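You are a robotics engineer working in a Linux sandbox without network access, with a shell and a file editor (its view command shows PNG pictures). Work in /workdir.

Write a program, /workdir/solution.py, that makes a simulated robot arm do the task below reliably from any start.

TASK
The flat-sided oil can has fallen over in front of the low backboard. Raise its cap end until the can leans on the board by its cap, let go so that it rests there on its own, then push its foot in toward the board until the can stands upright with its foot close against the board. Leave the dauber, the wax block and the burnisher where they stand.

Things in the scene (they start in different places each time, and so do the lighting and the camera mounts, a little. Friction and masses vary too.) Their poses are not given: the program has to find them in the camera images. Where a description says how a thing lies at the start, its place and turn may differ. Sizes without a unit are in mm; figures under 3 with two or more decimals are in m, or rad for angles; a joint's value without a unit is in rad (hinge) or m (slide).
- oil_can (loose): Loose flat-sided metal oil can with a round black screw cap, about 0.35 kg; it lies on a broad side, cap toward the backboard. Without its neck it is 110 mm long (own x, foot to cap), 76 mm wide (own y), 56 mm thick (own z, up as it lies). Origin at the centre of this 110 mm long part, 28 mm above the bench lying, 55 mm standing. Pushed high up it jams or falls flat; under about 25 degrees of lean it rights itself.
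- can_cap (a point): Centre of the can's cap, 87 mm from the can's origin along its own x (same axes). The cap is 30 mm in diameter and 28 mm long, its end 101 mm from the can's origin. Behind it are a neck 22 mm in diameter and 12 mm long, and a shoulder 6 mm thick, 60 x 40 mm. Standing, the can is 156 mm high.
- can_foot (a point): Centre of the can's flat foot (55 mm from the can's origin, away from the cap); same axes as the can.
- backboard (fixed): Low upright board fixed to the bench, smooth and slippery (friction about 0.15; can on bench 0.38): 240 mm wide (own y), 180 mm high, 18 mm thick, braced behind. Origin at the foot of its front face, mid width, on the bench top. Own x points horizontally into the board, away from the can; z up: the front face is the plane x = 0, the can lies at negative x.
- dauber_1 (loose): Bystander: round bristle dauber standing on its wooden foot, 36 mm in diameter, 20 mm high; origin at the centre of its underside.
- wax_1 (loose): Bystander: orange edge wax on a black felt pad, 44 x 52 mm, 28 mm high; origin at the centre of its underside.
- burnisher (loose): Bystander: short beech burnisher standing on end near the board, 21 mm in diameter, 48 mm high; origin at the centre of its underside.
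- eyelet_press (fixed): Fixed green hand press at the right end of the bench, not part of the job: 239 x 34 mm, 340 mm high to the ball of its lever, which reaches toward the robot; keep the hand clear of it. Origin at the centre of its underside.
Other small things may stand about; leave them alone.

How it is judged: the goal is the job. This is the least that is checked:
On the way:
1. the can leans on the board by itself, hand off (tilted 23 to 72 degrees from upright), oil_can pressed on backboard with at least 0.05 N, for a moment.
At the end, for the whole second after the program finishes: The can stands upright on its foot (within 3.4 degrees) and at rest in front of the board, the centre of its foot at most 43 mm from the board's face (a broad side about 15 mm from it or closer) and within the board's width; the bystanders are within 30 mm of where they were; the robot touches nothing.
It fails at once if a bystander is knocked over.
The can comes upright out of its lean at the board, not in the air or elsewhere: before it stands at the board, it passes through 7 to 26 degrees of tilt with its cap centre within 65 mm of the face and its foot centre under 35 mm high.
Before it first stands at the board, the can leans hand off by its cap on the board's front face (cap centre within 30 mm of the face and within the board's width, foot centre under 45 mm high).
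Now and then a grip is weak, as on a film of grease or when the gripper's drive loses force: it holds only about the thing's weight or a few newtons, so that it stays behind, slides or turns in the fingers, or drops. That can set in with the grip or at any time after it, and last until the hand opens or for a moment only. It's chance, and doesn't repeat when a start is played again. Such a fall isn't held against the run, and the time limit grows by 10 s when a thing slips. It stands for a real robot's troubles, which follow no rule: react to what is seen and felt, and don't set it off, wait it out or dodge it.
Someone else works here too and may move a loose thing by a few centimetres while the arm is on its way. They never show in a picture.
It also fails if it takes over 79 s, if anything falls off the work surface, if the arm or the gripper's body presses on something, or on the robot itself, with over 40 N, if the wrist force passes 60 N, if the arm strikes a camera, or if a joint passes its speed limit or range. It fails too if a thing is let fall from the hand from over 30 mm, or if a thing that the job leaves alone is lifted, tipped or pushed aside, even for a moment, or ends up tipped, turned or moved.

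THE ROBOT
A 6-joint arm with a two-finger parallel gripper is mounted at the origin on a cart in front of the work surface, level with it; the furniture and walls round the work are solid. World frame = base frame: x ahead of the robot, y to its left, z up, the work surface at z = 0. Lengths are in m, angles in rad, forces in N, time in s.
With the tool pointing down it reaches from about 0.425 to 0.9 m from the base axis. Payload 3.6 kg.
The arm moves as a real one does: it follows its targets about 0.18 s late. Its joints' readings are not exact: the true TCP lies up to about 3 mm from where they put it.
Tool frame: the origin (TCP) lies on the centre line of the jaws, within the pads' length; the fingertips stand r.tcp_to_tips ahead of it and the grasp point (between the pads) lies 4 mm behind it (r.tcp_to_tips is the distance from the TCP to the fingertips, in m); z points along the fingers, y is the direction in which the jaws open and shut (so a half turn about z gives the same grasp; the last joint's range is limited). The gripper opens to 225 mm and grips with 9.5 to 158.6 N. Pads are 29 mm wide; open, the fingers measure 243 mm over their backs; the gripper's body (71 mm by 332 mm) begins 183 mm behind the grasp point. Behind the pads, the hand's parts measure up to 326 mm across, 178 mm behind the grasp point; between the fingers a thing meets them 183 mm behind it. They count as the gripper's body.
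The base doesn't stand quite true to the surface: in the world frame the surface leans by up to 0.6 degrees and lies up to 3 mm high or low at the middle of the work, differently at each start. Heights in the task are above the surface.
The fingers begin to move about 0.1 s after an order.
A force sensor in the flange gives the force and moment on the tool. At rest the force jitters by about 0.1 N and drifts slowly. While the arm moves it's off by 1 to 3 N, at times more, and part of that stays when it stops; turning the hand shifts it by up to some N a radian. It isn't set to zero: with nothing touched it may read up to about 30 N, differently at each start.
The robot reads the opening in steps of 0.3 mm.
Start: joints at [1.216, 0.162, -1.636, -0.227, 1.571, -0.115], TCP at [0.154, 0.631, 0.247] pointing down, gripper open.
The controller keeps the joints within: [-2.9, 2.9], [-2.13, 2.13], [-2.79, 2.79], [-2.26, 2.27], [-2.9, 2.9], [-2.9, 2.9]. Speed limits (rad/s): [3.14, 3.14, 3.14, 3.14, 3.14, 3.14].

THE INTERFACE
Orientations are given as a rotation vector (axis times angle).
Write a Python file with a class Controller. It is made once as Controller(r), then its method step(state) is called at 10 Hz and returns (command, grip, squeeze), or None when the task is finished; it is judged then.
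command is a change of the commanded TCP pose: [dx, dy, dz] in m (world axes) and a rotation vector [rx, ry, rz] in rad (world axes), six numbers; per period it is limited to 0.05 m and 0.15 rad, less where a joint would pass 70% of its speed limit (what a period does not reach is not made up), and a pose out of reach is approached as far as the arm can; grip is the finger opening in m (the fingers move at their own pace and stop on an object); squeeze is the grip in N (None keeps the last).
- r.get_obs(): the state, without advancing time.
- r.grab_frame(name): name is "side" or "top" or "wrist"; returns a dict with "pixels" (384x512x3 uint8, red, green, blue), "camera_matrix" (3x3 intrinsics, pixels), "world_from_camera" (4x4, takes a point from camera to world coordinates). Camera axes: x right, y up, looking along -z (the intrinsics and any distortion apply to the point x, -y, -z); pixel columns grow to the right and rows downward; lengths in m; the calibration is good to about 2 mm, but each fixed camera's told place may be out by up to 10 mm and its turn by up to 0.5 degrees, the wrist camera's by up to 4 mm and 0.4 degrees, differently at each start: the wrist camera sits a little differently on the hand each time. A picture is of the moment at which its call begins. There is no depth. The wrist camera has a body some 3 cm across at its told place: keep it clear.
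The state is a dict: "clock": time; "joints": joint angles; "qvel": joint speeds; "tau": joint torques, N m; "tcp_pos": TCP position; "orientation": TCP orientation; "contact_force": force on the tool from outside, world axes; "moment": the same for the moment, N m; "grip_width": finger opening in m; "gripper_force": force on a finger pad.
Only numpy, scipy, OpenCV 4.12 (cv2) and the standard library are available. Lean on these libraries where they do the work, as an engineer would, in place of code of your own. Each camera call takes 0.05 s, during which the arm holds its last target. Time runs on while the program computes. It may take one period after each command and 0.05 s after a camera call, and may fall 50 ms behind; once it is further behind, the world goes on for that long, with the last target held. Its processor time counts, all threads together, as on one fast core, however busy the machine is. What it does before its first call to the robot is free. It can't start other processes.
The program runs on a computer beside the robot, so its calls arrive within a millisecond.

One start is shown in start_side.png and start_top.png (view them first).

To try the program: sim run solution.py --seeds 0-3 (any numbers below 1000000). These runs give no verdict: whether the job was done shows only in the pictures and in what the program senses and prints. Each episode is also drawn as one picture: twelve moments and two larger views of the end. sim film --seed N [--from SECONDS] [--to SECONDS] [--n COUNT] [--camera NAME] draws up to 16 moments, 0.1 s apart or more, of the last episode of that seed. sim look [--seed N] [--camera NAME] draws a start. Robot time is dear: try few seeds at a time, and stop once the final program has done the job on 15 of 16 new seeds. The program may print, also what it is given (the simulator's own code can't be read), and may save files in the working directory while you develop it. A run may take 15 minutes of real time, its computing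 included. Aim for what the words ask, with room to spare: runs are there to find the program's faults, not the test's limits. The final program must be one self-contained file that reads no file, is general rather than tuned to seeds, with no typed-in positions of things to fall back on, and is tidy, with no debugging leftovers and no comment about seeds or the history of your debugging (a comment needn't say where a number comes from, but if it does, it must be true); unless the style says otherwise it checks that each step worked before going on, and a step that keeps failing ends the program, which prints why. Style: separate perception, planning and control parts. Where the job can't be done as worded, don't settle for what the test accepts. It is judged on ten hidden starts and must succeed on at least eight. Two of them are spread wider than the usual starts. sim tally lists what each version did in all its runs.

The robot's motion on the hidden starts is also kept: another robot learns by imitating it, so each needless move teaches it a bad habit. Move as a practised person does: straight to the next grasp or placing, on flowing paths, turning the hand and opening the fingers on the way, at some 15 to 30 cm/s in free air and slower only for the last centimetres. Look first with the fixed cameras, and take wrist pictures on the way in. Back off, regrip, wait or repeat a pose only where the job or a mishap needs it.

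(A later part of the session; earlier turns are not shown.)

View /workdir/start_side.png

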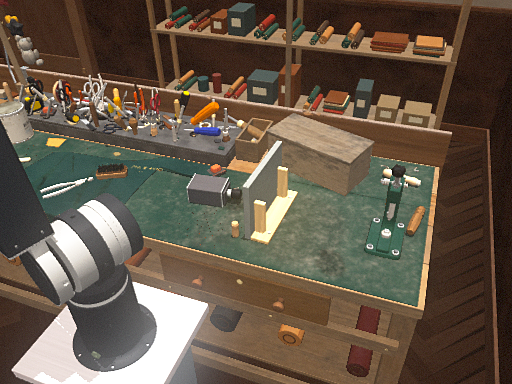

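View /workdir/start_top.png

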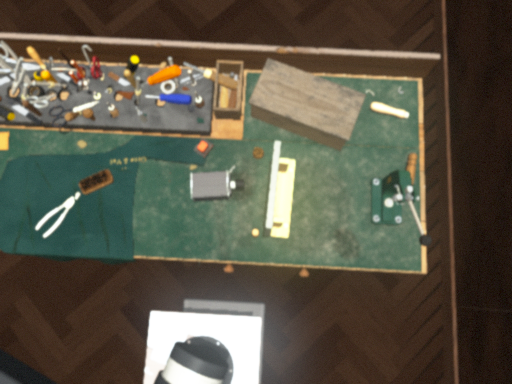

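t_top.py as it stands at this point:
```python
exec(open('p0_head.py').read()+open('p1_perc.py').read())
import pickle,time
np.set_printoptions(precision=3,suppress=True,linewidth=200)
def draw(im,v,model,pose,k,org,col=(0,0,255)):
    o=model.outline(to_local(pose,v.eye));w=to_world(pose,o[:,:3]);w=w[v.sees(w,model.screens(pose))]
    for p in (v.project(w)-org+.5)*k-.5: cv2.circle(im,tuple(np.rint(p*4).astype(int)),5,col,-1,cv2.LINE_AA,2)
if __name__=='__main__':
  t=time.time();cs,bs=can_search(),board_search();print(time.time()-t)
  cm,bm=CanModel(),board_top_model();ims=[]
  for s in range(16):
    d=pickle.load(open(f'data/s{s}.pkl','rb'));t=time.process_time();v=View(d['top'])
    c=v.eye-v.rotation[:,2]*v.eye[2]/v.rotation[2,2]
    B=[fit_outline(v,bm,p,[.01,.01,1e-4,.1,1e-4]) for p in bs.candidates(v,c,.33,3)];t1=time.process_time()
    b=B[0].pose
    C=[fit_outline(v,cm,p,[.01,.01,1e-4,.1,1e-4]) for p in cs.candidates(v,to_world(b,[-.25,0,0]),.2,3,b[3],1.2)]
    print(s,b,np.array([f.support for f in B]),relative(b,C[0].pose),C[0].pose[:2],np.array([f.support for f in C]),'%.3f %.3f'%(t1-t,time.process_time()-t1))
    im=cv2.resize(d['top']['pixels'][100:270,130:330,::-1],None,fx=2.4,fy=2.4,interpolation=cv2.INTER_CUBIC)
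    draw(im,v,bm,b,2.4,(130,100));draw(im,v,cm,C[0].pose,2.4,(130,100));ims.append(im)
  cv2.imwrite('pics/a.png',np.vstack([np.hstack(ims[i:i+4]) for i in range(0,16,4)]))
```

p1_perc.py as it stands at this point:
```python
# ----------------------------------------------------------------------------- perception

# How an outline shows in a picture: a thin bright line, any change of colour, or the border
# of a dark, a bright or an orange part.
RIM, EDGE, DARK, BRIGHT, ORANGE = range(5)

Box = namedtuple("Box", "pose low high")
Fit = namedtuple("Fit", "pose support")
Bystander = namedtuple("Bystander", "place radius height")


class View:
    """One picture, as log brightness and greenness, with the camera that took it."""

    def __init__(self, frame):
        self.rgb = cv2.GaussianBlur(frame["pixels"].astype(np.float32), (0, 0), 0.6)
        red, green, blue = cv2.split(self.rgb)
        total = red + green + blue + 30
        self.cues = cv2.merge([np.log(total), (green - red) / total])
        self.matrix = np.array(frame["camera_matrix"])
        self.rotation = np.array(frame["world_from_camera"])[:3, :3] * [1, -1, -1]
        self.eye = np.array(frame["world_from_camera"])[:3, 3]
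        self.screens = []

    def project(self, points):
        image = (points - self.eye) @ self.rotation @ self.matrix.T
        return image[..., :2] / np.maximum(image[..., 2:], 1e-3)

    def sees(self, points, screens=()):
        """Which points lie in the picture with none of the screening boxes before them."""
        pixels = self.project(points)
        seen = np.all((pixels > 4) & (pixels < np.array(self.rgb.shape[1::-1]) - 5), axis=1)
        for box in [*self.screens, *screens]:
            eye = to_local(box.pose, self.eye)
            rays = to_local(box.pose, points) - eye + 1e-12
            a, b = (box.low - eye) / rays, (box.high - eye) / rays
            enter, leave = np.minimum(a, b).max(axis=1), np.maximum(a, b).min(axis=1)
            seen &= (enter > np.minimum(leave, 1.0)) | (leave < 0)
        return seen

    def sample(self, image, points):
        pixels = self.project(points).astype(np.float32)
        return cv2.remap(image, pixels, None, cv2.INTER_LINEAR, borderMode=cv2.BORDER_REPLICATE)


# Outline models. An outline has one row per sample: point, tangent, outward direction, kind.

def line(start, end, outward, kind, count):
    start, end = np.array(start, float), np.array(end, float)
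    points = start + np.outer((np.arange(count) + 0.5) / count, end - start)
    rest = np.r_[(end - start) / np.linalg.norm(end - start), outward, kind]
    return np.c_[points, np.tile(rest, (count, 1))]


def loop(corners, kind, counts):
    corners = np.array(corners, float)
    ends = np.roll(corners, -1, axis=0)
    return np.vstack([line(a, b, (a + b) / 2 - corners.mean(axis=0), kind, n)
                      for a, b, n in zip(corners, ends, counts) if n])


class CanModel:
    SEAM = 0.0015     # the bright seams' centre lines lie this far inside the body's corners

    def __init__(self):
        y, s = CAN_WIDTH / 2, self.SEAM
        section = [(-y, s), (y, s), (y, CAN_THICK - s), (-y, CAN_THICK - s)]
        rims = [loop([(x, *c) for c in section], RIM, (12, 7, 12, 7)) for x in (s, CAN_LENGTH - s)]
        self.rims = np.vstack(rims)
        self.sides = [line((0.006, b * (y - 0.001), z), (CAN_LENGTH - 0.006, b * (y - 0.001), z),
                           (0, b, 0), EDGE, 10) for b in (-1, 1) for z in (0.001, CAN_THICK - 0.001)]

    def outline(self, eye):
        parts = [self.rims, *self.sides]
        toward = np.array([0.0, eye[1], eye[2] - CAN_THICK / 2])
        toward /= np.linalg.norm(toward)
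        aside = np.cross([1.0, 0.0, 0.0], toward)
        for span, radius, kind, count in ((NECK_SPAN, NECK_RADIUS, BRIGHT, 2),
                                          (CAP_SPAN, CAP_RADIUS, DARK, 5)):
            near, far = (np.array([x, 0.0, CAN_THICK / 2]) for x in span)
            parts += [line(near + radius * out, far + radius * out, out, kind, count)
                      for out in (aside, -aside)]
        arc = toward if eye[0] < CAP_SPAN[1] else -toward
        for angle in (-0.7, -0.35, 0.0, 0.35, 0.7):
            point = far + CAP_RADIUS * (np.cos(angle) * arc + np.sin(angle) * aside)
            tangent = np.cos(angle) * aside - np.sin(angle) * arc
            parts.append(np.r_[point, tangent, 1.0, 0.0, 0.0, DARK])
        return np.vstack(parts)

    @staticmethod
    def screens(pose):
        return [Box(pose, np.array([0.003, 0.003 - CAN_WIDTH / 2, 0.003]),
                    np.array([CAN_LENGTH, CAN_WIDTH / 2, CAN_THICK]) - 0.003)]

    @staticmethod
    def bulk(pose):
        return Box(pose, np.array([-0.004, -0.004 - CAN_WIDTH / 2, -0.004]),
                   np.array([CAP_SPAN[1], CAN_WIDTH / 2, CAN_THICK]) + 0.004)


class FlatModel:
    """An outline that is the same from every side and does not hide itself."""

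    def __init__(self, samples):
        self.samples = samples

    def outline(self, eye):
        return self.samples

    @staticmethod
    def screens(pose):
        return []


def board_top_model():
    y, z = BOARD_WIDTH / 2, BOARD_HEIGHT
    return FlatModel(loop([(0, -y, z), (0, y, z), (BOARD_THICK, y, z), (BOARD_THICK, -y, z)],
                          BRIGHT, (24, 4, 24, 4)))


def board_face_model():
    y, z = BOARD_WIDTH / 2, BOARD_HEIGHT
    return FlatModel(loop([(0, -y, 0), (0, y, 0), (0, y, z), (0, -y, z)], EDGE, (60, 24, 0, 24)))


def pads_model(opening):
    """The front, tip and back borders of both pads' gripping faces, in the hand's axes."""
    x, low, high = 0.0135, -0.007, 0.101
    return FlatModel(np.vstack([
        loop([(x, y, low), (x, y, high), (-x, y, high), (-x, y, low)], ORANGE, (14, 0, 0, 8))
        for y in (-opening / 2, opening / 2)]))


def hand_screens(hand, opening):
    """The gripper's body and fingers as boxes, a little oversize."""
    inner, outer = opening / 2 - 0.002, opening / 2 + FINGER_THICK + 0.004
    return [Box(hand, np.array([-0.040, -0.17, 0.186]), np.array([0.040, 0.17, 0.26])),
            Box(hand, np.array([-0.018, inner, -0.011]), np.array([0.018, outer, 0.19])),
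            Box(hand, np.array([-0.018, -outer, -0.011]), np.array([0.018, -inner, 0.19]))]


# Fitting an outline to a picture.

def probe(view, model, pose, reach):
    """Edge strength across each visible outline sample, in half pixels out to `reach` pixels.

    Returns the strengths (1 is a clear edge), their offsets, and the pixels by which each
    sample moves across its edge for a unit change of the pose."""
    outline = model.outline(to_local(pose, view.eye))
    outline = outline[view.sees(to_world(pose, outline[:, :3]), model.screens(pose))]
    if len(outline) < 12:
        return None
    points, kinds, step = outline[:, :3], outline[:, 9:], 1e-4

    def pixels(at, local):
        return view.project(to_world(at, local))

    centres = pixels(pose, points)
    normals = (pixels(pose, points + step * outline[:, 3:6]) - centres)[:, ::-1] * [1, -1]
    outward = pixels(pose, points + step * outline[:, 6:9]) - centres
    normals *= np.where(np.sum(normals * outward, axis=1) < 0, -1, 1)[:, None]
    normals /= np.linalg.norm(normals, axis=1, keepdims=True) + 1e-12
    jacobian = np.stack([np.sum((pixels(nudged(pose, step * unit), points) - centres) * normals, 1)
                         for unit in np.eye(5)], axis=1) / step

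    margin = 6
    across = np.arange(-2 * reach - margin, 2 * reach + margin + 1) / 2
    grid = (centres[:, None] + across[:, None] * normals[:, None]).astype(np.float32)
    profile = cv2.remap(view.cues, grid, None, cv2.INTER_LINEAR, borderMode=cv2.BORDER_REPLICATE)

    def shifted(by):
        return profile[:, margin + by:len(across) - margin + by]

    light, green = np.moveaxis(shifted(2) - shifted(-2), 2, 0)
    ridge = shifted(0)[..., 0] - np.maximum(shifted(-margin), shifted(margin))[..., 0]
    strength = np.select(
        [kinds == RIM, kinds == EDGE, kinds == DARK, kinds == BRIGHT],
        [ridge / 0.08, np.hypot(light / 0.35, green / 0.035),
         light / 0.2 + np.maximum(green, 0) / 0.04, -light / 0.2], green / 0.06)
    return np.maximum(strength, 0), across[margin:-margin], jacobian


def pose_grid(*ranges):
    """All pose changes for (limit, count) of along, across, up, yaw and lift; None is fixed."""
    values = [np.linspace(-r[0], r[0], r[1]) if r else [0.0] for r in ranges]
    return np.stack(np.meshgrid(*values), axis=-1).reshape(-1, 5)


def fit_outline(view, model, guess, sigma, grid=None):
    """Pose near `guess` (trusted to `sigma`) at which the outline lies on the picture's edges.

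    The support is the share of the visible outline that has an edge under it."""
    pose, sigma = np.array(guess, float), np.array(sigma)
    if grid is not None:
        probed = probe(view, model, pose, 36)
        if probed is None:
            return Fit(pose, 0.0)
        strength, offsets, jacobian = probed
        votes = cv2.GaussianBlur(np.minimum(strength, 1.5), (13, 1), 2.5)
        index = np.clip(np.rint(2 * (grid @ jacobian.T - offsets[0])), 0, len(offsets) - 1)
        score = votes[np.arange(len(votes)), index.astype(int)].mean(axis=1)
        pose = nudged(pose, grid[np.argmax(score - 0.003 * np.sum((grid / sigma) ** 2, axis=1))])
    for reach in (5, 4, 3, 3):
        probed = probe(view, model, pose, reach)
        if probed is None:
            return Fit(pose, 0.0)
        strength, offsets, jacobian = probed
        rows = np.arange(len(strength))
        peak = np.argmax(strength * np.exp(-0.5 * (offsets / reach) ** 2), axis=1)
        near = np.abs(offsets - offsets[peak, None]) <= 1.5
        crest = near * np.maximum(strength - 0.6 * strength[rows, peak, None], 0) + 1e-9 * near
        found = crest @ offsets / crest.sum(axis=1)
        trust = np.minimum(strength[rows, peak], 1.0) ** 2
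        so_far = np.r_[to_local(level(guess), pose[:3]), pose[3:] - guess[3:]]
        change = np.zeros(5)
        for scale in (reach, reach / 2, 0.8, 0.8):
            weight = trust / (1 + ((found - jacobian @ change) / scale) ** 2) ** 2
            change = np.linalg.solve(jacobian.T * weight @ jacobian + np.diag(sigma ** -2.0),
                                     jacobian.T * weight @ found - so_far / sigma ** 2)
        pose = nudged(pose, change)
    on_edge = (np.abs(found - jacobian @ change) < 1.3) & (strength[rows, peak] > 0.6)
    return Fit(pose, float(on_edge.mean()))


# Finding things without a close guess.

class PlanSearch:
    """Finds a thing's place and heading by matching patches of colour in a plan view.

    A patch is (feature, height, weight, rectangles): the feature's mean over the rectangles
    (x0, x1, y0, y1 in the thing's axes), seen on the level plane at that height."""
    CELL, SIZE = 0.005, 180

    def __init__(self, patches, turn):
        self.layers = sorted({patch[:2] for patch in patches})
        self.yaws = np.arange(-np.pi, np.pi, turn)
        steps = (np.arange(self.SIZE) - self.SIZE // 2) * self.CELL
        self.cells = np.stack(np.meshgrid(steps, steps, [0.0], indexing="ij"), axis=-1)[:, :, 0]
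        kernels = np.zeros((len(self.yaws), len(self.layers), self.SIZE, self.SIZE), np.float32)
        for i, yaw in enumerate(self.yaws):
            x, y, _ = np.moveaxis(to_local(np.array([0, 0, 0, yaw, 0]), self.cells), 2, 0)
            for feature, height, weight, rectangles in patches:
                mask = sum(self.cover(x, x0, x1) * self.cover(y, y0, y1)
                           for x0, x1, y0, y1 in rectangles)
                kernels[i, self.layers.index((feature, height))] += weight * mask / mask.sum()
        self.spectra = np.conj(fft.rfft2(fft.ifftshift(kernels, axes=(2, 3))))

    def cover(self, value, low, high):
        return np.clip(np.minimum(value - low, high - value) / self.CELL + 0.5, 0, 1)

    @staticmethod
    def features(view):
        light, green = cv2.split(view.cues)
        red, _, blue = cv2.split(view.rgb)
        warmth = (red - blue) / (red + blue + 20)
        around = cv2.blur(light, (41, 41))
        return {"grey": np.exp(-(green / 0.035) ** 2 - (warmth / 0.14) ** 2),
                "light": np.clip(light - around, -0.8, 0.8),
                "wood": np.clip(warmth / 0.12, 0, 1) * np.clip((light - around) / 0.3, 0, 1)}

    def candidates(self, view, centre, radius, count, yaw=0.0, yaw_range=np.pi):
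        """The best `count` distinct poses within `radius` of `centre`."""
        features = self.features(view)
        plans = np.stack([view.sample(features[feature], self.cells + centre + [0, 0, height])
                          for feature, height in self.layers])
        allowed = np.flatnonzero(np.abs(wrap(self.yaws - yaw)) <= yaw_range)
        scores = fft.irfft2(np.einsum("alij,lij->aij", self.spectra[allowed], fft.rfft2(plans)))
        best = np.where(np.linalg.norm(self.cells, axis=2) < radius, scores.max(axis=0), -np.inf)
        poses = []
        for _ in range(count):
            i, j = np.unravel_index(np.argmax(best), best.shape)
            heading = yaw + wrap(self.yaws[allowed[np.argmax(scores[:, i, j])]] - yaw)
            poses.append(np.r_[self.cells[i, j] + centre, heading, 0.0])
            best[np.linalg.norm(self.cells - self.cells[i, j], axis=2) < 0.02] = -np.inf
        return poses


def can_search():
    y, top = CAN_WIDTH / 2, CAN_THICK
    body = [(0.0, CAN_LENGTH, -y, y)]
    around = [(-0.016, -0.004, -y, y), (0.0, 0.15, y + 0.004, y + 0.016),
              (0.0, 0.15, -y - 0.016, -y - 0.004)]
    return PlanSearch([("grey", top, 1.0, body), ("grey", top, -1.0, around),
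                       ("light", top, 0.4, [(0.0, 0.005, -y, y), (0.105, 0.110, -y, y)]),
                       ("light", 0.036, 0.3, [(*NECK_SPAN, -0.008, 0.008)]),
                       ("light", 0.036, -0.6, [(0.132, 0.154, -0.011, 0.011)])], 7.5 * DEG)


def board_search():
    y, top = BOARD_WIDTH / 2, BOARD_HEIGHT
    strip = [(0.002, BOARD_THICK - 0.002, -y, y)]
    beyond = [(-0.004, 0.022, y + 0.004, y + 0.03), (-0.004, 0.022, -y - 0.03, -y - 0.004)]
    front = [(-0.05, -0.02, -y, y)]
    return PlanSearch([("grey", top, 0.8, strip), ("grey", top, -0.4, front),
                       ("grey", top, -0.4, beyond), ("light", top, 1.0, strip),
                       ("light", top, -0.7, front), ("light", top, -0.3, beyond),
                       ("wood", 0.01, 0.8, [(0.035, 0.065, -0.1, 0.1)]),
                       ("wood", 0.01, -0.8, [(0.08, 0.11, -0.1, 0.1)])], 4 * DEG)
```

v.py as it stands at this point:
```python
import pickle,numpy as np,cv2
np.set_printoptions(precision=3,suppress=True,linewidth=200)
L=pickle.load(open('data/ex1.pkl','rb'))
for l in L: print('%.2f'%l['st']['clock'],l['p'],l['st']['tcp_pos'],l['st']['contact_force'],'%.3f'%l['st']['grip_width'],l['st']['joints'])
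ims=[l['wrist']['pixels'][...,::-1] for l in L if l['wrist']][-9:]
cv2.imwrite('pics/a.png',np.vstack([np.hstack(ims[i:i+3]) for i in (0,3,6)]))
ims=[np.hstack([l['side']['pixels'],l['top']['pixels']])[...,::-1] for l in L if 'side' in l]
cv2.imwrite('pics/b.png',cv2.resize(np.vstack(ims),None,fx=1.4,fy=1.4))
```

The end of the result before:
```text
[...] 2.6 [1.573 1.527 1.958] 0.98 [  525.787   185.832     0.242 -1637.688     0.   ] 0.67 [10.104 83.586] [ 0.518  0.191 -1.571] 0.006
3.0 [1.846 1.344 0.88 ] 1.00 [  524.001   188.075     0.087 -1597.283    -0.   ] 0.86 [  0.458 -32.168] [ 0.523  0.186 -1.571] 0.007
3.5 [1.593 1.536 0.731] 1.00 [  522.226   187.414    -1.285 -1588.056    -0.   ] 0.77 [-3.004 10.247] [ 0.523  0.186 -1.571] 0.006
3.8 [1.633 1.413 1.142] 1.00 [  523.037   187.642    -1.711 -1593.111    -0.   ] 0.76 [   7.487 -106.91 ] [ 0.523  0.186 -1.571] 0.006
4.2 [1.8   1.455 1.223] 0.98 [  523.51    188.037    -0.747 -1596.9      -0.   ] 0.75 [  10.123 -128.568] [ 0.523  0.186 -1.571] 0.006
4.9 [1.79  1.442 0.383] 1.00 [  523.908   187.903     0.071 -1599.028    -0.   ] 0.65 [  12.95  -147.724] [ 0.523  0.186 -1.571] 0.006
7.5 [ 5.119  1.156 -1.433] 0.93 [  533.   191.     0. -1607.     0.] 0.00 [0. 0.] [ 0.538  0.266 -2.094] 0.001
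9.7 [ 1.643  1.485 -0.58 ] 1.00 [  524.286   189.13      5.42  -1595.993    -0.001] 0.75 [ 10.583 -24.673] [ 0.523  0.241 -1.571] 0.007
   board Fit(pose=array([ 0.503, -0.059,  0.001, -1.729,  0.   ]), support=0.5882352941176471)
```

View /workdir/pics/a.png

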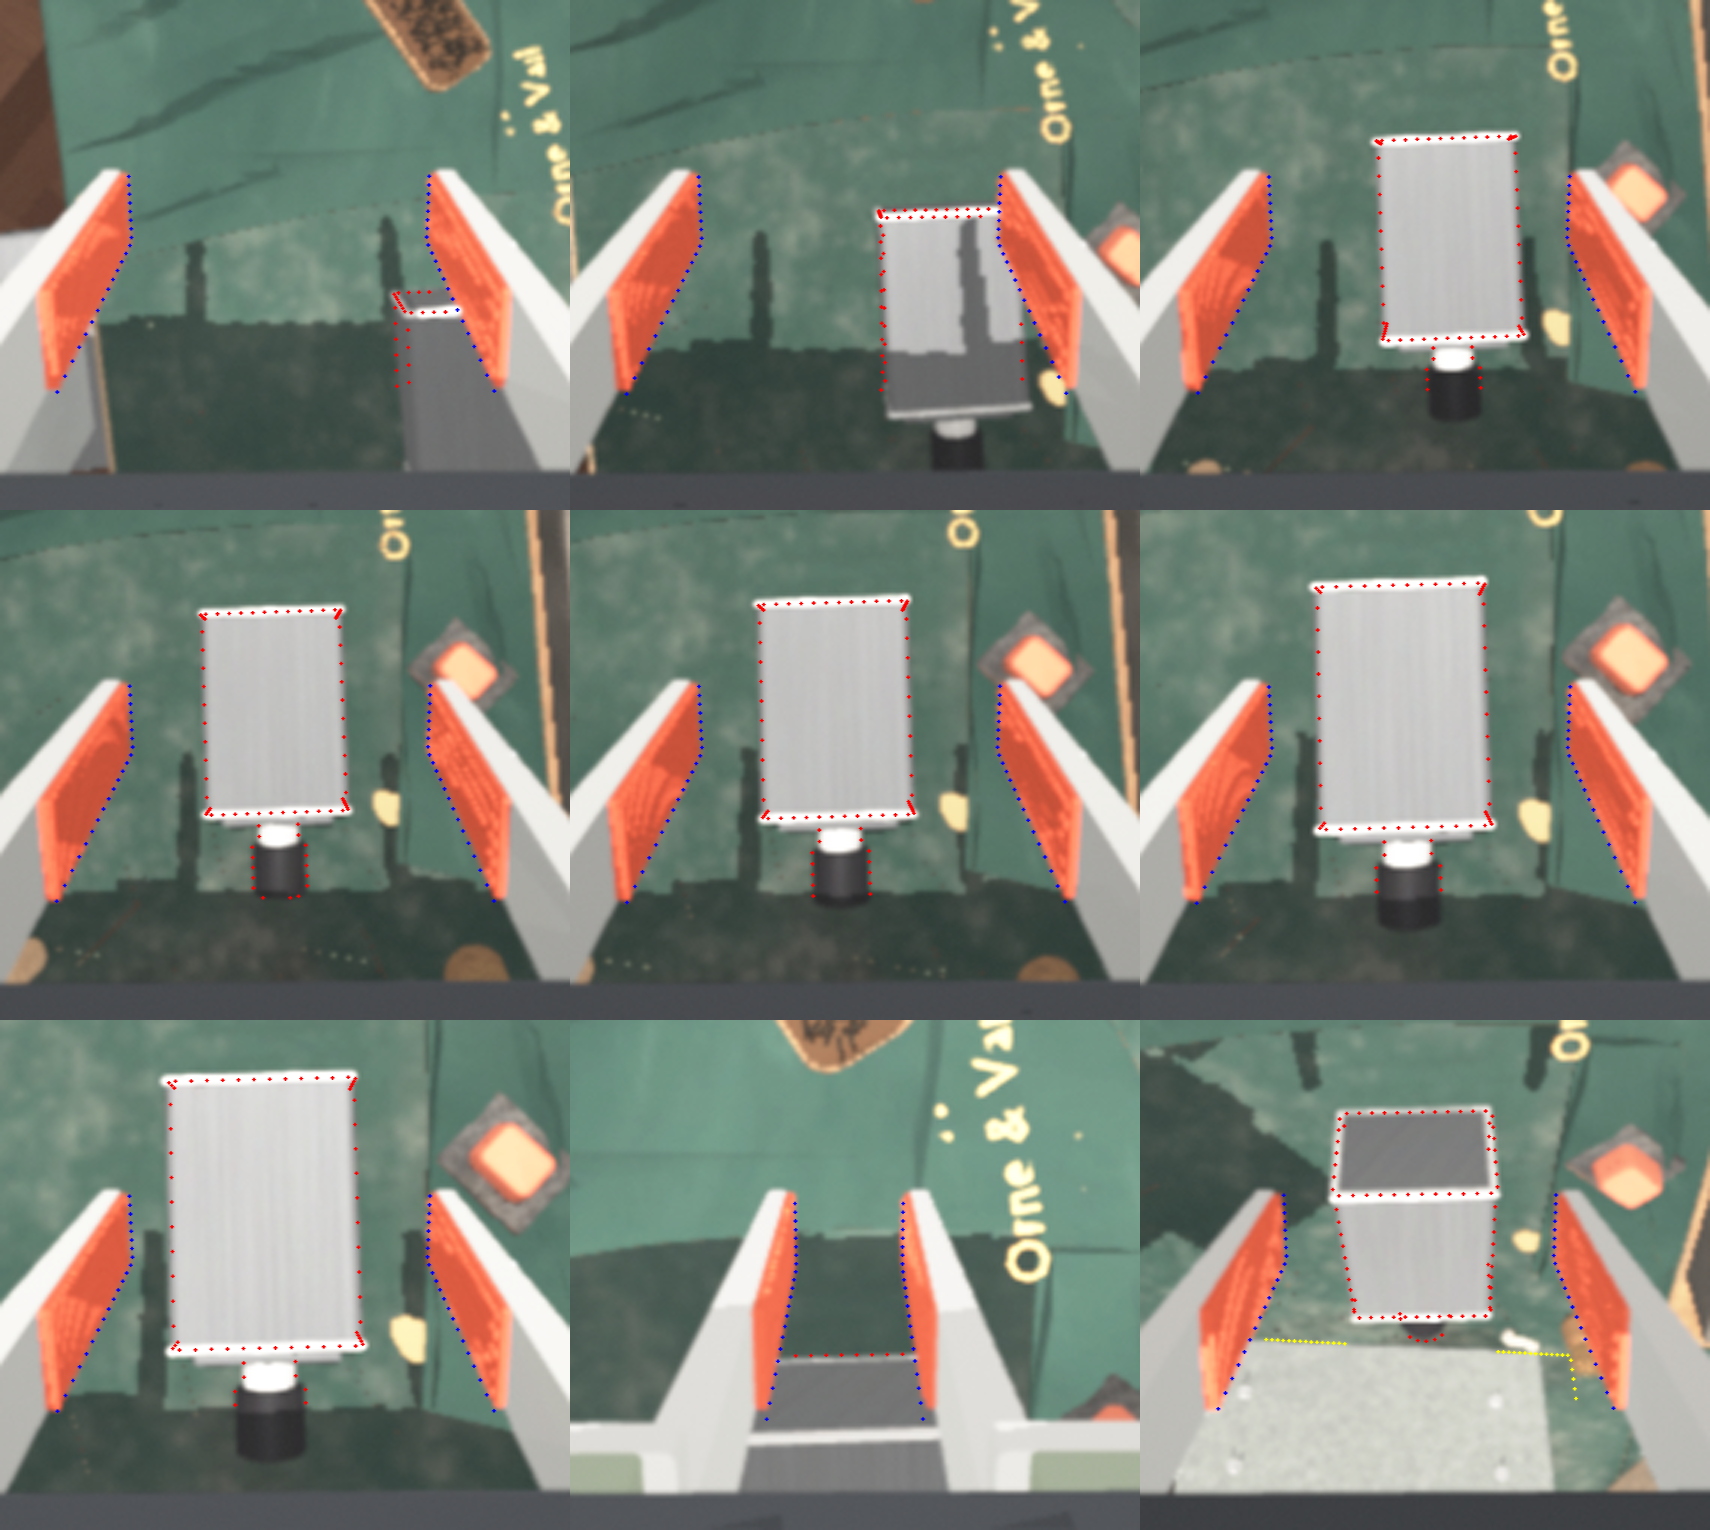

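```bash
cd /workdir; python3 - <<'E'
s=open('p1_perc.py').read()
s=s.replace('''# of a dark, a bright or an orange part.
RIM, EDGE, DARK, BRIGHT, ORANGE = range(5)''','''# of a dark, a bright, a grey or an orange part.
RIM, EDGE, DARK, BRIGHT, GREY, ORANGE = range(6)''')
s=s.replace('Bystander = namedtuple("Bystander", "place radius height")\n','')
s=s.replace("(0, -y, z)], EDGE, (60, 24, 0, 24))","(0, -y, z)], GREY, (60, 24, 0, 24))")
s=s.replace('''kinds == BRIGHT],''','''kinds == BRIGHT, kinds == GREY],''').replace('''-light / 0.2], green / 0.06)''','''-light / 0.2, green / 0.035],
        green / 0.06)''')
s=s.replace('"""The front, tip and back borders of both','"""The tip and the far border of both')
s=s.replace('''    return [Box(hand, np.array([-0.040, -0.17, 0.186]), np.array([0.040, 0.17, 0.26])),
            Box(hand, np.array([-0.018, inner, -0.011]), np.array([0.018, outer, 0.19])),
            Box(hand, np.array([-0.018, -outer, -0.011]), np.array([0.018, -inner, 0.19]))]''','''    boxes = [((-0.038, -0.17, 0.200), (0.038, 0.17, 0.26)),
             ((-0.018, inner, -0.011), (0.018, outer, 0.19)),
             ((-0.018, -outer, -0.011), (0.018, -inner, 0.19)),
             ((-0.036, inner, 0.180), (0.036, 0.17, 0.21)),
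             ((-0.036, -0.17, 0.180), (0.036, -inner, 0.21))]
    return [Box(hand, np.array(low), np.array(high)) for low, high in boxes]''')
s=s.replace('''    outline = model.outline(to_local(pose, view.eye))
    outline = outline[view.sees(to_world(pose, outline[:, :3]), model.screens(pose))]
''','''    eye = to_local(pose, view.eye)
    outline = model.outline(eye)
    rays = outline[:, :3] - eye
    end_on = np.abs(np.sum(rays * outline[:, 3:6], axis=1)) > 0.92 * np.linalg.norm(rays, axis=1)
    outline = outline[~end_on & view.sees(to_world(pose, outline[:, :3]), model.screens(pose))]
''')
s+='''class Perception:
    """Keeps the poses of the can and the board, and what lies near the can, up to date."""
    FIXED = 1e-4
    GOOD, FAIR = 0.7, 0.5     # support that settles a question, and the least that is believed

    def __init__(self):
        self.can_model, self.board_face = CanModel(), board_face_model()
        self.can_search, self.board_search = can_search(), board_search()
        self.can = self.board = None
        self.board_seen_close = False
        self.clutter = np.zeros((0, 3))
        self.mount_error = np.zeros(3)

    def overview(self, frame):
        """Find the board and the lying can from above. Returns whether both were found."""
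        view, fixed = View(frame), self.FIXED
        sigma = [0.01, 0.01, fixed, 0.1, fixed]
        middle = view.eye - view.rotation[:, 2] * view.eye[2] / view.rotation[2, 2]
        for guess in self.board_search.candidates(view, middle, 0.33, 3):
            board = fit_outline(view, board_top_model(), guess, sigma)
            if board.support < 0.4:
                continue
            before = to_world(board.pose, [-0.25, 0.0, 0.0])
            for guess in self.can_search.candidates(view, before, 0.18, 2, board.pose[3], 70 * DEG):
                can = fit_outline(view, self.can_model, guess, sigma)
                if can.support > 0.45:
                    self.can, self.board = can.pose, board.pose
                    self.note_clutter(view)
                    return True
        return False

    def calibrate_wrist(self, frame, hand, opening):
        """Learn where the wrist camera really sits from where it sees the finger pads."""
        fit = fit_outline(View(frame), pads_model(opening), hand,
                          [0.004, 0.004, 0.003, self.FIXED, self.FIXED],
                          pose_grid((0.008, 9), (0.008, 9), None, None, None))
        if fit.support > self.GOOD:
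            self.mount_error = to_local(hand, fit.pose[:3])

    def wrist_view(self, frame, hand, opening):
        view = View(frame)
        view.eye = view.eye - axes(hand) @ self.mount_error
        view.screens = hand_screens(hand, opening)
        return view

    def note_clutter(self, view):
        """Keep the spots near the can that have the wax's or the dauber's red-brown colour."""
        steps = np.arange(-0.13, 0.13, 0.003)
        spots = np.stack(np.meshgrid(steps + CAN_LENGTH / 2, steps, [0.02]), axis=-1)[:, :, 0]
        spots = to_world(level(self.can), spots)
        red = spots[view.sample(view.cues, spots)[..., 1] < -0.1]
        self.clutter = np.vstack([self.clutter[~view.sees(self.clutter)], red[view.sees(red)]])

    def fit_resting(self, view, guess, lift_sigma=FIXED):
        return fit_outline(view, self.can_model, guess, [0.02, 0.02, 0.002, 0.15, lift_sigma],
                           pose_grid((0.012, 9), (0.012, 9), None, (0.08, 5), None))

    def resting_fits(self, view, kind):
        """Fits of the can lying, leaning or standing near where it was last known to be."""
        board, last = self.board, relative(self.board, self.can)
        if kind == "lying":
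            centre = np.r_[self.can[:2], board[2]]
            guesses = self.can_search.candidates(view, centre, 0.13, 3, self.can[3], 50 * DEG)
            return [self.fit_resting(view, guess) for guess in guesses]
        if kind == "leaning":
            guesses = [[-cap_reach(lift), last[1], 0, 0, lift] for lift in np.arange(28, 66, 6) * DEG]
            fits = [self.fit_resting(view, compose(board, np.array(g)), 0.1) for g in guesses]
            return [fit for fit in fits if abs(cap_gap(fit.pose, board)) < 0.015]
        guesses = [[x, last[1], 0, 0, 90 * DEG] for x in np.arange(-0.09, 0.001, 0.018)]
        return [self.fit_resting(view, compose(board, np.array(g))) for g in guesses]

    def find_resting(self, view, expected):
        """Locate the can at rest: where it is expected, or else in any of its resting ways."""
        leaning = posture(expected) == "leaning"
        fits = [self.fit_resting(view, expected, 0.1 if leaning else self.FIXED)]
        if fits[0].support < self.GOOD:
            fits += [fit for kind in ("lying", "leaning", "standing")
                     for fit in self.resting_fits(view, kind)]
        best = max(fits, key=lambda fit: fit.support)
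        if best.support >= self.FAIR:
            self.can = best.pose
        return best.support >= self.FAIR

    def find_held(self, view, expected):
        """Locate the can between the fingers, where it may have slid or turned."""
        sigma = [0.02, 0.002, 0.01, 0.02, 0.15]
        fits = [fit_outline(view, self.can_model, expected, sigma)]
        if fits[0].support < self.GOOD:
            grid = pose_grid((0.024, 17), None, (0.016, 9), None, (0.2, 7))
            lying = np.r_[self.can[:2], self.board[2], self.can[3], 0.0]
            fits += [fit_outline(view, self.can_model, guess, sigma, grid)
                     for guess in (expected, self.can, lying)]
        best = max(fits, key=lambda fit: fit.support)
        if best.support >= self.FAIR:
            self.can = best.pose
        return best.support >= self.FAIR

    def refine_board(self, view):
        """Measure the board's face from close by, if enough of it shows past the can."""
        view.screens.append(self.can_model.bulk(self.can))
        foot_line = to_world(self.board, self.board_face.samples[:60, :3])
        if view.sees(foot_line).sum() >= 16:
            reach = 0.008 if self.board_seen_close else 0.027
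            fit = fit_outline(view, self.board_face, self.board, [reach, reach, self.FIXED, 0.01,
                              self.FIXED], pose_grid((reach, 19), (reach, 19), None, None, None))
            if fit.support > self.FAIR:
                self.board, self.board_seen_close = fit.pose, True
        view.screens.pop()


def posture(can):
    return "lying" if can[4] < 12 * DEG else "leaning" if can[4] < 80 * DEG else "standing"


'''
open('p1_perc.py','w').write(s)
E
cat > p2_plan.py <<'E'
# ------------------------------------------------------------------------------- planning

LEAN_LIFT = 50 * DEG          # well clear both of sliding down and of righting itself
FLATTEST_PUSH = 41 * DEG      # a flatter lean is raised further before it is pushed
FOOT_SKIM, CAP_STANDOFF = 0.005, 0.008
GRASP_ALONG = 0.075           # toward the cap, so that the foot end stays down
OPEN, PUSH_OPENING = 0.104, 0.040
PUSH_LIFT, PUSH_HEIGHT = 6 * DEG, 0.020
FLANGE_DISTANCE, LEAST_REACH = 0.38, 0.415


class Path:
    """Hand poses against distance travelled; turning counts as distance too."""

    def __init__(self, poses):
        self.poses = np.array(poses)
        steps = np.linalg.norm(np.diff(self.poses, axis=0) * [1, 1, 1, 0.15, 0.2], axis=1)
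        self.marks = np.r_[0.0, np.cumsum(steps + 1e-9)]
        self.length = self.marks[-1]

    def at(self, distance):
        return np.array([np.interp(distance, self.marks, column) for column in self.poses.T])

    @classmethod
    def through(cls, *corners):
        """From the first pose to the last, sweeping round those between."""
        corners = [np.array(corner, float) for corner in corners]
        for before, corner in zip(corners, corners[1:]):
            corner[3] = before[3] + wrap(corner[3] - before[3])
        poses, u = [corners[0]], np.linspace(0, 1, 12)[:, None]
        for before, corner, after in zip(corners, corners[1:], corners[2:]):
            entry, leave = (corner + (other - corner) * min(
                0.5, 0.12 / (np.linalg.norm((other - corner)[:3]) + 1e-9))
                for other in (before, after))
            poses.extend((1 - u) ** 2 * entry + 2 * u * (1 - u) * corner + u ** 2 * leave)
        return cls(poses + [corners[-1]])


def grasp_pose(can, board, clutter):
    """Grip the narrow sides, leaning toward the board so that the later turn is shared out."""
    near = to_local(level(can), clutter)
    crowded = np.any((np.abs(near[:, 0] - GRASP_ALONG) < 0.05)
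                     & (np.abs(near[:, 1]) < OPEN / 2 + FINGER_THICK + 0.022))
    for lift in np.arange(-15, 1, 3) * DEG:
        hand = compose(can, np.array([GRASP_ALONG, 0.0, 0.044 if crowded else 0.030, 0.0, lift]))
        knuckles = to_world(hand, [[PAD_WIDTH / 2, y, 0.18] for y in (-0.065, 0.065)])
        flange = to_world(hand, [0.0, 0.0, FLANGE_DISTANCE])
        if to_local(board, knuckles)[:, 0].max() < -0.025 and np.hypot(*flange[:2]) > LEAST_REACH:
            break
    return hand


def straddles(hand, grasp):
    """Whether the open fingers pass either side of the can on a straight move to the grasp."""
    off = relative(grasp, hand)
    return abs(off[1]) + 0.06 * abs(off[3]) < 0.007


def approach_path(start, grasp):
    if straddles(start, grasp) and np.linalg.norm((start - grasp)[:3]) < 0.15:
        return Path.through(start, grasp)
    above = nudged(grasp, np.array([-0.05, 0.0, 0.14, 0.0, 0.0]))
    if start[2] < grasp[2] + 0.08:
        return Path.through(start, np.r_[start[:2], above[2], start[3:]], above, grasp)
    return Path.through(start, above, grasp)


def holding(can, grip):
    """Hand pose that puts the can at `can`; `grip` is the hand's pose in the can's axes."""
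    return compose(can, grip)


def carry_path(can, board, grip, lift, gap, height):
    """Turn the can to `lift` about its foot, which skims the bench to the board's middle,
    ending with the cap `gap` from the board and the foot `height` above the bench."""
    start, first_gap = relative(board, can), cap_gap(can, board)
    poses = []
    for u in np.linspace(0, 1, 25):
        squared = 1 - (1 - u) ** 2
        now_lift = start[4] + (lift - start[4]) * u
        now_gap = first_gap + (gap - first_gap) * u + max(0.02 - first_gap, 0) * np.sin(np.pi * u)
        now_yaw = start[3] * (1 - squared)
        foot = [-now_gap - cap_reach(now_lift) * np.cos(now_yaw), start[1] * (1 - squared),
                start[2] + (height - start[2]) * min(4 * u, 1), now_yaw, now_lift]
        poses.append(holding(compose(board, np.array(foot)), grip))
    return Path(poses)


def clear_of_can(hand):
    """Back along the fingers until they are out from beside the can."""
    return compose(hand, np.array([0.0, 0.0, 0.065, 0.0, 0.0]))


def pushing_pose(board, across, back_face):
    """Fingertips low against a face of the can that is `back_face` from the board."""
    lead = PAD_WIDTH / 2 * np.cos(PUSH_LIFT) + TCP_TO_TIPS * np.sin(PUSH_LIFT)
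    return compose(board, np.array([-back_face - lead, across, PUSH_HEIGHT, 0.0, PUSH_LIFT]))


def push_start(can, board):
    """Just behind the rearmost edge of the leaning or standing can's foot."""
    heel = to_local(board, to_world(can, [[0.0, y, CAN_THICK] for y in (-0.038, 0.038)]))
    return pushing_pose(board, heel[:, 1].mean(), 0.012 - heel[:, 0].min())


E
cat > p3_ctrl.py <<'E'
# -------------------------------------------------------------------------------- control

PERIOD = 0.1
FAST, CARRY, PUSH, FEEL = 0.30, 0.17, 0.06, 0.022     # speeds, m/s
SPEED_UP, SLOW_DOWN = 0.6, 0.4                        # m/s^2
SQUEEZE = 25.0
TOUCH_FORCE, BLOCKED_FORCE = 3.0, 22.0
LARGEST_FINAL_GAP = 0.009
TRIES = 5


class GiveUp(Exception):
    """The job cannot be finished."""


class Mishap(Exception):
    """A step went wrong in a way that a fresh look and another try may mend."""


class Slipped(Mishap):
    """The can has moved in the fingers."""


class Arm:
    """Turns paths into commands. Its moves are generators that yield one command a period."""

    def __init__(self, state):
        self.state = state
        self.target = hand_pose(state)
        self.rotation = Rotation.from_rotvec(state["orientation"])
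        self.opening = state["grip_width"]
        self.speed = 0.0
        self.free_force = self.force

    @property
    def pose(self):
        pose = hand_pose(self.state)
        pose[3] = self.target[3] + wrap(pose[3] - self.target[3])
        return pose

    @property
    def force(self):
        return np.array(self.state["contact_force"])

    def command(self, pose):
        rotation = Rotation.from_matrix(axes(pose) @ TOOL_IN_HAND)
        change = np.r_[pose[:3] - self.target[:3], (rotation * self.rotation.inv()).as_rotvec()]
        share = min(1.0, 0.045 / (np.linalg.norm(change[:3]) + 1e-9),
                    0.14 / (np.linalg.norm(change[3:]) + 1e-9))
        self.target = self.target + share * np.r_[(pose - self.target)[:3],
                                                  wrap((pose - self.target)[3:])]
        self.rotation = Rotation.from_rotvec(share * change[3:]) * self.rotation
        return share * change, self.opening, SQUEEZE

    def pace(self, left, top_speed, end_speed=0.0):
        """The distance to cover in this period, with `left` to go."""
        braking = np.sqrt(end_speed ** 2 + 2 * SLOW_DOWN * max(left - self.speed * PERIOD / 2, 0))
        self.speed = min(self.speed + SPEED_UP * PERIOD, top_speed, max(braking, 0.02))
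        return min(self.speed * PERIOD, left)

    def move(self, pose):
        """One period's move, which stops short if the hand has run into something."""
        if np.linalg.norm(self.force - self.free_force) > BLOCKED_FORCE:
            yield from self.halt()
            self.free_force = self.force
            raise Mishap("the hand met an unexpected force")
        self.free_force = self.free_force + 0.05 * (self.force - self.free_force)
        yield self.command(pose)

    def follow(self, path, top_speed, end_speed=0.0, watch=None):
        """Follow a path. `watch(share done)` runs each period and may end it by returning True."""
        done = 0.0
        while done < path.length - 1e-6:
            if watch and watch(done / path.length):
                return
            done += self.pace(path.length - done, top_speed, end_speed)
            yield from self.move(path.at(done))
        self.speed = end_speed

    def feel(self, direction, distance):
        """Creep along `direction` until something resists. Returns whether something did."""
        goal, forces = self.target[:3] + direction * distance, []
        while len(forces) < distance / (FEEL * PERIOD) + 8:
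            forces.append(-self.force @ direction)
            if len(forces) > 1 and forces[-1] - np.median(forces[:-1]) > TOUCH_FORCE:
                ahead = (self.target - self.pose)[:3] @ direction
                self.speed = 0.0
                yield self.command(self.target - np.r_[direction * ahead, 0, 0])
                return True
            left = (goal - self.target[:3]) @ direction
            yield from self.move(self.target + np.r_[direction * min(FEEL * PERIOD, left), 0, 0])
        self.speed = 0.0
        return False

    def wait(self, ready, limit=1.5):
        """Hold the target until `ready()`. Returns whether that came about in time."""
        self.speed = 0.0
        for _ in range(round(limit / PERIOD)):
            if ready():
                return True
            yield self.command(self.target)
        return ready()

    def arrive(self, within):
        if not (yield from self.wait(lambda: np.linalg.norm((self.pose - self.target)[:3]) < within)):
            raise GiveUp("the arm cannot reach its target")

    def halt(self):
        """Stop where the hand is now, not at the target that runs ahead of it."""
        here = self.pose
        yield self.command(here)
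        yield self.command(here)
        self.speed = 0.0


class Controller:
    def __init__(self, robot):
        self.seen = Perception()
        self.robot, self.arm, self.program = robot, None, self.run()
        self.last_look = -np.inf
        self.has_leaned = False

    def step(self, state):
        self.arm = self.arm or Arm(state)
        self.arm.state = state
        try:
            return next(self.program, None)
        except GiveUp as reason:
            print(f"Stopped: {reason}.")
            return None

    def note(self, text):
        print(f"{self.arm.state['clock']:5.1f} s  {text}")

    def look(self):
        """A wrist picture, with the hand's pose at that moment."""
        self.arm.state = state = self.robot.get_obs()
        self.last_look, hand = state["clock"], self.arm.pose
        return self.seen.wrist_view(self.robot.grab_frame("wrist"), hand, state["grip_width"]), hand

    def look_due(self):
        return self.arm.state["clock"] - self.last_look > 0.2

    def run(self):
        seen, arm = self.seen, self.arm
        if not any(seen.overview(self.robot.grab_frame("top")) for _ in range(3)):
            raise GiveUp("the can and the board were not found in the top camera's picture")
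        seen.calibrate_wrist(self.robot.grab_frame("wrist"), arm.pose, arm.state["grip_width"])
        tries = {"lean": 0, "push": 0}
        while not self.job_done():
            kind = "lean" if seen.can[4] < FLATTEST_PUSH else "push"
            tries[kind] += 1
            if tries[kind] > TRIES:
                raise GiveUp(f"the {kind} failed {TRIES} times")
            try:
                yield from (self.lean_can() if kind == "lean" else self.push_can())
            except Mishap as mishap:
                self.note(f"{mishap}; looking again")
                yield from self.look_afresh()
        self.note("the can stands at the board")

    def job_done(self):
        if posture(self.seen.can) != "standing":
            return False
        if not self.has_leaned:
            raise GiveUp("the can stood up without having leaned on the board")
        return -relative(self.seen.board, self.seen.can)[0] < LARGEST_FINAL_GAP

    def look_afresh(self):
        """Let go and find the can again, rising for a wider view if need be."""
        seen, arm = self.seen, self.arm
        yield from self.open_fingers()
        for rise in (0.0, 0.07, 0.07):
            if rise:
                higher = nudged(arm.target, np.array([-0.3 * rise, 0.0, rise, 0.0, 0.0]))
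                yield from arm.follow(Path.through(arm.target, higher), CARRY)
            yield from arm.arrive(0.01)
            resting = np.r_[seen.can[:2], seen.board[2], seen.can[3], 0.0]
            if seen.find_resting(self.look()[0], resting):
                return
        raise GiveUp("the can is nowhere to be seen")

    def open_fingers(self):
        self.arm.opening = OPEN
        yield from self.arm.wait(lambda: self.arm.state["grip_width"] > OPEN - 0.012)

    # Leaning the can.

    def lean_can(self):
        seen, arm = self.seen, self.arm
        yield from self.reach_can()
        grip = yield from self.close_on_can()
        try:
            yield from self.raise_to_board(grip)
        except Mishap:
            yield from self.set_down(grip)
            raise
        leaning = seen.can
        yield from self.open_fingers()
        yield from arm.follow(Path.through(arm.target, clear_of_can(arm.target)), CARRY, 0.1)
        view, _ = self.look()
        if not seen.find_resting(view, leaning):
            raise Mishap("the can was not seen after letting go")
        seen.refine_board(view)
        self.note(f"let go: the can is {posture(seen.can)}, {90 - seen.can[4] / DEG:.0f} degrees "
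                  f"from upright, cap {1000 * cap_gap(seen.can, seen.board):.0f} mm from the board")

    def reach_can(self):
        """Fly to the grasp, steering by wrist pictures; the fingers go down only once lined up."""
        seen, arm = self.seen, self.arm
        arm.opening = OPEN
        path = approach_path(arm.target, grasp_pose(seen.can, seen.board, seen.clutter))
        goal = path.poses[-1]
        gate = path.marks[np.argmax(path.poses[:, 2] < goal[2] + 0.05)]
        gate = np.interp(-goal[2] - 0.05, -np.maximum.accumulate(path.poses[::-1, 2])[::-1],
                         path.marks)
        done, shift, wanted, sighted, stalled = 0.0, np.zeros(5), np.zeros(5), False, 0
        while done < path.length - 1e-6 or np.linalg.norm((arm.pose - arm.target)[:3]) > 0.006:
            if np.linalg.norm((arm.pose - goal)[:2]) < 0.13 and self.look_due():
                view, _ = self.look()
                if seen.find_resting(view, seen.can):
                    seen.note_clutter(view)
                    wanted = grasp_pose(seen.can, seen.board, seen.clutter) - goal
                    wanted[3], sighted = wrap(wanted[3]), True
            lined_up = sighted and straddles(goal + shift, goal + wanted)
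            if sighted and not lined_up and done > gate + 1e-6:
                yield from arm.halt()
                raise Mishap("the can was moved from under the hand")
            shift += np.clip(wanted - shift, -STEER, STEER)
            done += arm.pace(max((path.length if lined_up else gate) - done, 0), FAST)
            stalled += done > gate - 1e-6
            if stalled > 30:
                raise Mishap("the hand did not get to the can")
            yield from arm.move(path.at(done) + shift)
        seen.board[2] = seen.can[2]

    def close_on_can(self):
        """Close the fingers, check the grip, and return the hand's pose in the can's axes."""
        seen, arm = self.seen, self.arm
        arm.opening = CAN_WIDTH - 0.02
        firm = yield from arm.wait(lambda: arm.state["gripper_force"] > 0.6 * SQUEEZE
                                   and arm.state["grip_width"] < CAN_WIDTH + 0.003, 1.0)
        if not firm or arm.state["grip_width"] < CAN_WIDTH - 0.006:
            raise Mishap("the fingers have no firm grip on the can")
        view, hand = self.look()
        if not seen.find_resting(view, seen.can):
            raise Mishap("the can is not seen between the fingers")
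        return relative(seen.can, hand) * [1, 0, 1, 0, 1]

    def check_hold(self, grip):
        """Look at the can in the hand, and at the board; raises Slipped if the can has moved."""
        seen = self.seen
        view, hand = self.look()
        expected = held_can(hand, grip)
        if self.arm.state["grip_width"] < CAN_WIDTH - 0.006 or not seen.find_held(view, expected):
            raise Slipped("the can has left the grip")
        ends = [[0.0, 0.0, 0.0], [CAP_SPAN[1], 0.0, CAN_THICK / 2]]
        moved = np.linalg.norm(to_world(seen.can, ends) - to_world(expected, ends), axis=1).max()
        if moved > SLIP:
            raise Slipped(f"the can slipped {1000 * moved:.0f} mm in the fingers")
        seen.can = expected
        seen.refine_board(view)

    def raise_to_board(self, grip):
        """Raise the cap end, bring the cap to touch the board, and lower the foot to the bench."""
        seen, arm = self.seen, self.arm
        start, first_board = held_can(arm.target, grip), seen.board.copy()
        path = carry_path(start, first_board, grip, LEAN_LIFT, CAP_STANDOFF, FOOT_SKIM)
        done, shift, stalled = 0.0, np.zeros(5), 0
        while True:
            if self.look_due():
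                self.check_hold(grip)
            wanted = carry_path(start, seen.board, grip, LEAN_LIFT, CAP_STANDOFF,
                                FOOT_SKIM).poses[-1] - path.poses[-1]
            if not seen.board_seen_close:
                wanted[:3] -= 0.02 * axes(first_board)[:, 0]
            elif done > path.length - 1e-6 and np.all(np.abs(wanted - shift) < STEER / 2):
                break
            stalled += done > path.length - 1e-6
            if stalled > 15:
                raise GiveUp("the board is not seen from close by")
            shift += np.clip(wanted - shift, -STEER, STEER)
            done += arm.pace(path.length - done, CARRY, FEEL)
            yield from arm.move(path.at(done) + shift * done / path.length)
        touched = yield from arm.feel(axes(seen.board)[:, 0], CAP_STANDOFF + 0.008)
        landed = yield from arm.feel(np.array([0.0, 0.0, -1.0]), FOOT_SKIM + 0.007)
        view, hand = self.look()
        found = seen.find_held(view, held_can(hand, grip))
        if not (touched and landed) and not (found and rests_on_board(seen.can, seen.board)):
            raise Slipped("the can did not come to rest on the board")

    def set_down(self, grip):
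        """After a mishap, lower whatever is still held on to the bench before letting go."""
        seen, arm = self.seen, self.arm
        yield from arm.halt()
        for _ in range(2):
            yield from arm.arrive(0.005)
            if arm.state["grip_width"] < CAN_WIDTH - 0.006:
                return
            view, hand = self.look()
            if seen.find_held(view, held_can(hand, grip)):
                grip = relative(seen.can, hand) * [1, 0, 1, 0, 1]
            can = held_can(hand, grip)
            if rests_on_board(can, seen.board) or nearly_down(can, seen.board):
                return
            gap = max(-relative(seen.board, can)[0] - CAP_SPAN[1], 0.03)
            yield from arm.follow(carry_path(can, seen.board, grip, 0.0, gap, 0.003), CARRY)

    # Standing it up.

    def push_can(self):
        """Go round behind the foot, push it in until the can meets the board, and check."""
        seen, arm = self.seen, self.arm
        self.has_leaned |= posture(seen.can) == "leaning"
        start = push_start(seen.can, seen.board)
        behind = nudged(start, np.array([-0.025, 0.0, 0.045, 0.0, 0.0]))
        corners = [arm.target, behind, start]
        if np.any(to_local(seen.can, arm.target[:3])[2] < CAN_THICK + 0.025):
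            corners.insert(1, clear_of_can(arm.target))

        def narrow_when_clear(_):
            if to_local(seen.can, arm.pose[:3])[2] > CAN_THICK + 0.015:
                arm.opening = PUSH_OPENING

        yield from arm.follow(Path.through(*corners), CARRY, 0.0, narrow_when_clear)
        arm.opening = PUSH_OPENING
        yield from arm.wait(lambda: arm.state["grip_width"] < PUSH_OPENING + 0.008
                            and arm.pose[2] < start[2] + 0.01)
        across = to_local(seen.board, start[:3])[1]
        almost = pushing_pose(seen.board, across, CAN_THICK + 0.008)
        yield from arm.follow(Path.through(arm.target, almost), PUSH, FEEL)
        yield from arm.feel(axes(seen.board)[:, 0], 0.015)

        def open_when_clear(share):
            if share > 0.3:
                arm.opening = OPEN

        back = nudged(arm.target, np.array([-0.03, 0.0, 0.005, 0.0, 0.0]))
        away = nudged(arm.target, np.array([-0.05, 0.0, 0.06, 0.0, 14 * DEG]))
        yield from arm.follow(Path.through(arm.target, back, away), CARRY, 0.0, open_when_clear)
        yield from arm.arrive(0.008)
        seen.can = compose(seen.board, np.array([0.0, across, 0.0, 0.0, 90 * DEG]))
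        view, _ = self.look()
        if not seen.find_resting(view, seen.can):
            raise Mishap("the can was not seen after the push")
        seen.refine_board(view)
        self.note(f"pushed: the can is {posture(seen.can)}, foot "
                  f"{-1000 * relative(seen.board, seen.can)[0]:.0f} mm from the board")
E
python3 - <<'E'
s=open('p3_ctrl.py').read()
s=s.replace("        gate = path.marks[np.argmax(path.poses[:, 2] < goal[2] + 0.05)]\n","")
s=s.replace("SQUEEZE = 25.0\n","STEER = np.array([0.007, 0.007, 0.005, 0.05, 0.03])      # most that a goal is corrected per period\nSQUEEZE = 25.0\nSLIP = 0.012\n")
open('p3_ctrl.py','w').write(s)
s=open('p2_plan.py').read()
s=s.replace('''def holding(can, grip):
    """Hand pose that puts the can at `can`; `grip` is the hand's pose in the can's axes."""
    return compose(can, grip)
''','''def held_can(hand, grip):
    """The can's pose, where `grip` is the hand's pose in the can's axes."""
    turned = np.r_[hand[:3], hand[3:] - grip[3:]]
    return np.r_[to_world(turned, -grip[:3]), turned[3:]]


def rests_on_board(can, board):
    return can[4] > 35 * DEG and can[2] - board[2] < 0.008 and cap_gap(can, board) < 0.008


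def nearly_down(can, board):
    return to_world(can, [[0.0, 0.0, 0.0], [CAN_LENGTH, 0.0, 0.0]])[:, 2].max() - board[2] < 0.010
''').replace("holding(compose(board, np.array(foot)), grip)","compose(compose(board, np.array(foot)), grip)")
open('p2_plan.py','w').write(s)
E
cat > p9_dev.py <<'E'


import pickle, time, os
_fit = fit_outline
LOG = dict(steps=[], frames=[], fits=[])
def fit_outline(view, model, guess, sigma, grid=None):
    f = _fit(view, model, guess, sigma, grid)
    import sys
    LOG['fits'].append(dict(frame=len(LOG['frames'])-1, model=type(model).__name__, n=len(getattr(model,'samples',[])), guess=np.array(guess), pose=f.pose.copy(), support=f.support, by=sys._getframe(1).f_code.co_name))
    return f
class Spy:
    def __init__(s, r, c): s.r, s.c = r, c
    def get_obs(s): return s.r.get_obs()
    def grab_frame(s, n):
        st = s.r.get_obs(); f = s.r.grab_frame(n)
        LOG['frames'].append(dict(name=n, st=st, f=f, mount=s.c.seen.mount_error, phase=s.c.phase)); return f
Base = Controller
class Controller(Base):
    def __init__(s, r):
        Base.__init__(s, Spy(r, s)); s.phase=''
    def step(s, st):
        t = time.process_time()
        out = Base.step(s, st)
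        g, names = s.program, []
        while g is not None and getattr(g,'gi_frame',None): names.append(g.gi_code.co_name); g = g.gi_yieldfrom
        s.phase='/'.join(n for n in names[1:] if n!='move')
        LOG['steps'].append(dict(st=st, target=s.arm.target.copy(), opening=s.arm.opening, phase=s.phase, cpu=time.process_time()-t, can=np.copy(s.seen.can), board=np.copy(s.seen.board)))
        if out is None:
            for n in ('side',): s.robot.grab_frame(n)
            pickle.dump(LOG, open('/workdir/data/last_%d_%d.pkl' % (time.time()*1000, os.getpid()), 'wb'))
        return out
E
cat > go.sh <<'E'
#!/bin/bash
cd /workdir; cat p0_head.py p1_perc.py p2_plan.py p3_ctrl.py > solution.py; cat solution.py p9_dev.py $EXTRA > dev.py
for s in "$@"; do sim run dev.py --seeds $s | grep -v '^1 run'; mv data/last_* data/r$s.pkl; done
E
chmod +x go.sh
cat > show.py <<'E'
import sys
from t_top import *
np.set_printoptions(precision=1,suppress=True,linewidth=220)
L=pickle.load(open(f'data/r{sys.argv[1]}.pkl','rb'));b=L['steps'][-1]['board'];U=np.array([1e3,1e3,1e3,1/DEG,1/DEG])
mode=sys.argv[2];t0,t1=(float(sys.argv[3]),float(sys.argv[4])) if len(sys.argv)>3 else (0,99)
if 's' in mode:
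  f0=L['steps'][0]['st']['contact_force']
  for l in L['steps']:
    st=l['st']
    if t0<=st['clock']<=t1:print('%.2f'%st['clock'],relative(b,l['target'])*U,relative(b,hand_pose(st))*U,'F',(st['contact_force']-f0)@axes(b),'w%.1f g%.0f cpu%.0f'%(st['grip_width']*1e3,st['gripper_force'],l['cpu']*1e3),l['phase'])
if 'f' in mode:
  for f in L['fits']:
    t=L['frames'][f['frame']]['st']['clock']
    if t0<=t<=t1:print(f['frame'],'%.2f'%t,f['by'],relative(b,f['guess'])*U,relative(b,f['pose'])*U,'%.2f'%f['support'])
if 'p' in mode:
  ims=[];cm=CanModel()
  for i,fr in enumerate(L['frames']):
    if fr['name']!='wrist' or i<2 or not t0<=fr['st']['clock']<=t1: continue
    v=View(fr['f']);h=hand_pose(fr['st']);v.eye=v.eye-axes(h)@fr['mount'];v.screens=hand_screens(h,fr['st']['grip_width'])
    k=1.8;org=(130,110);im=cv2.resize(fr['f']['pixels'][110:315,130:385,::-1],None,fx=k,fy=k,interpolation=2)
    fs=[f for f in L['fits'] if f['frame']==i]
    c=[f for f in fs if f['model']=='CanModel']
    if c:c=max(c,key=lambda f:f['support']);draw(im,v,cm,c['pose'],k,org);v.screens.append(cm.bulk(c['pose']))
    for f in fs:
        if f['by']=='refine_board':draw(im,v,board_face_model(),f['pose'],k,org,(0,255,255))
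    cv2.putText(im,'%d %.1f %.2f'%(i,fr['st']['clock'],c['support'] if c else 0),(5,20),0,.6,(0,255,255),2);ims.append(im)
  if len(ims)>16: ims=[ims[int(i)] for i in np.linspace(0,len(ims)-1,16)]
  while len(ims)%4: ims.append(ims[0]*0)
  cv2.imwrite('pics/a.png',np.vstack([np.hstack(ims[i:i+4]) for i in range(0,len(ims),4)]))
E
./go.sh 0; python3 show.py 0 sfp
```

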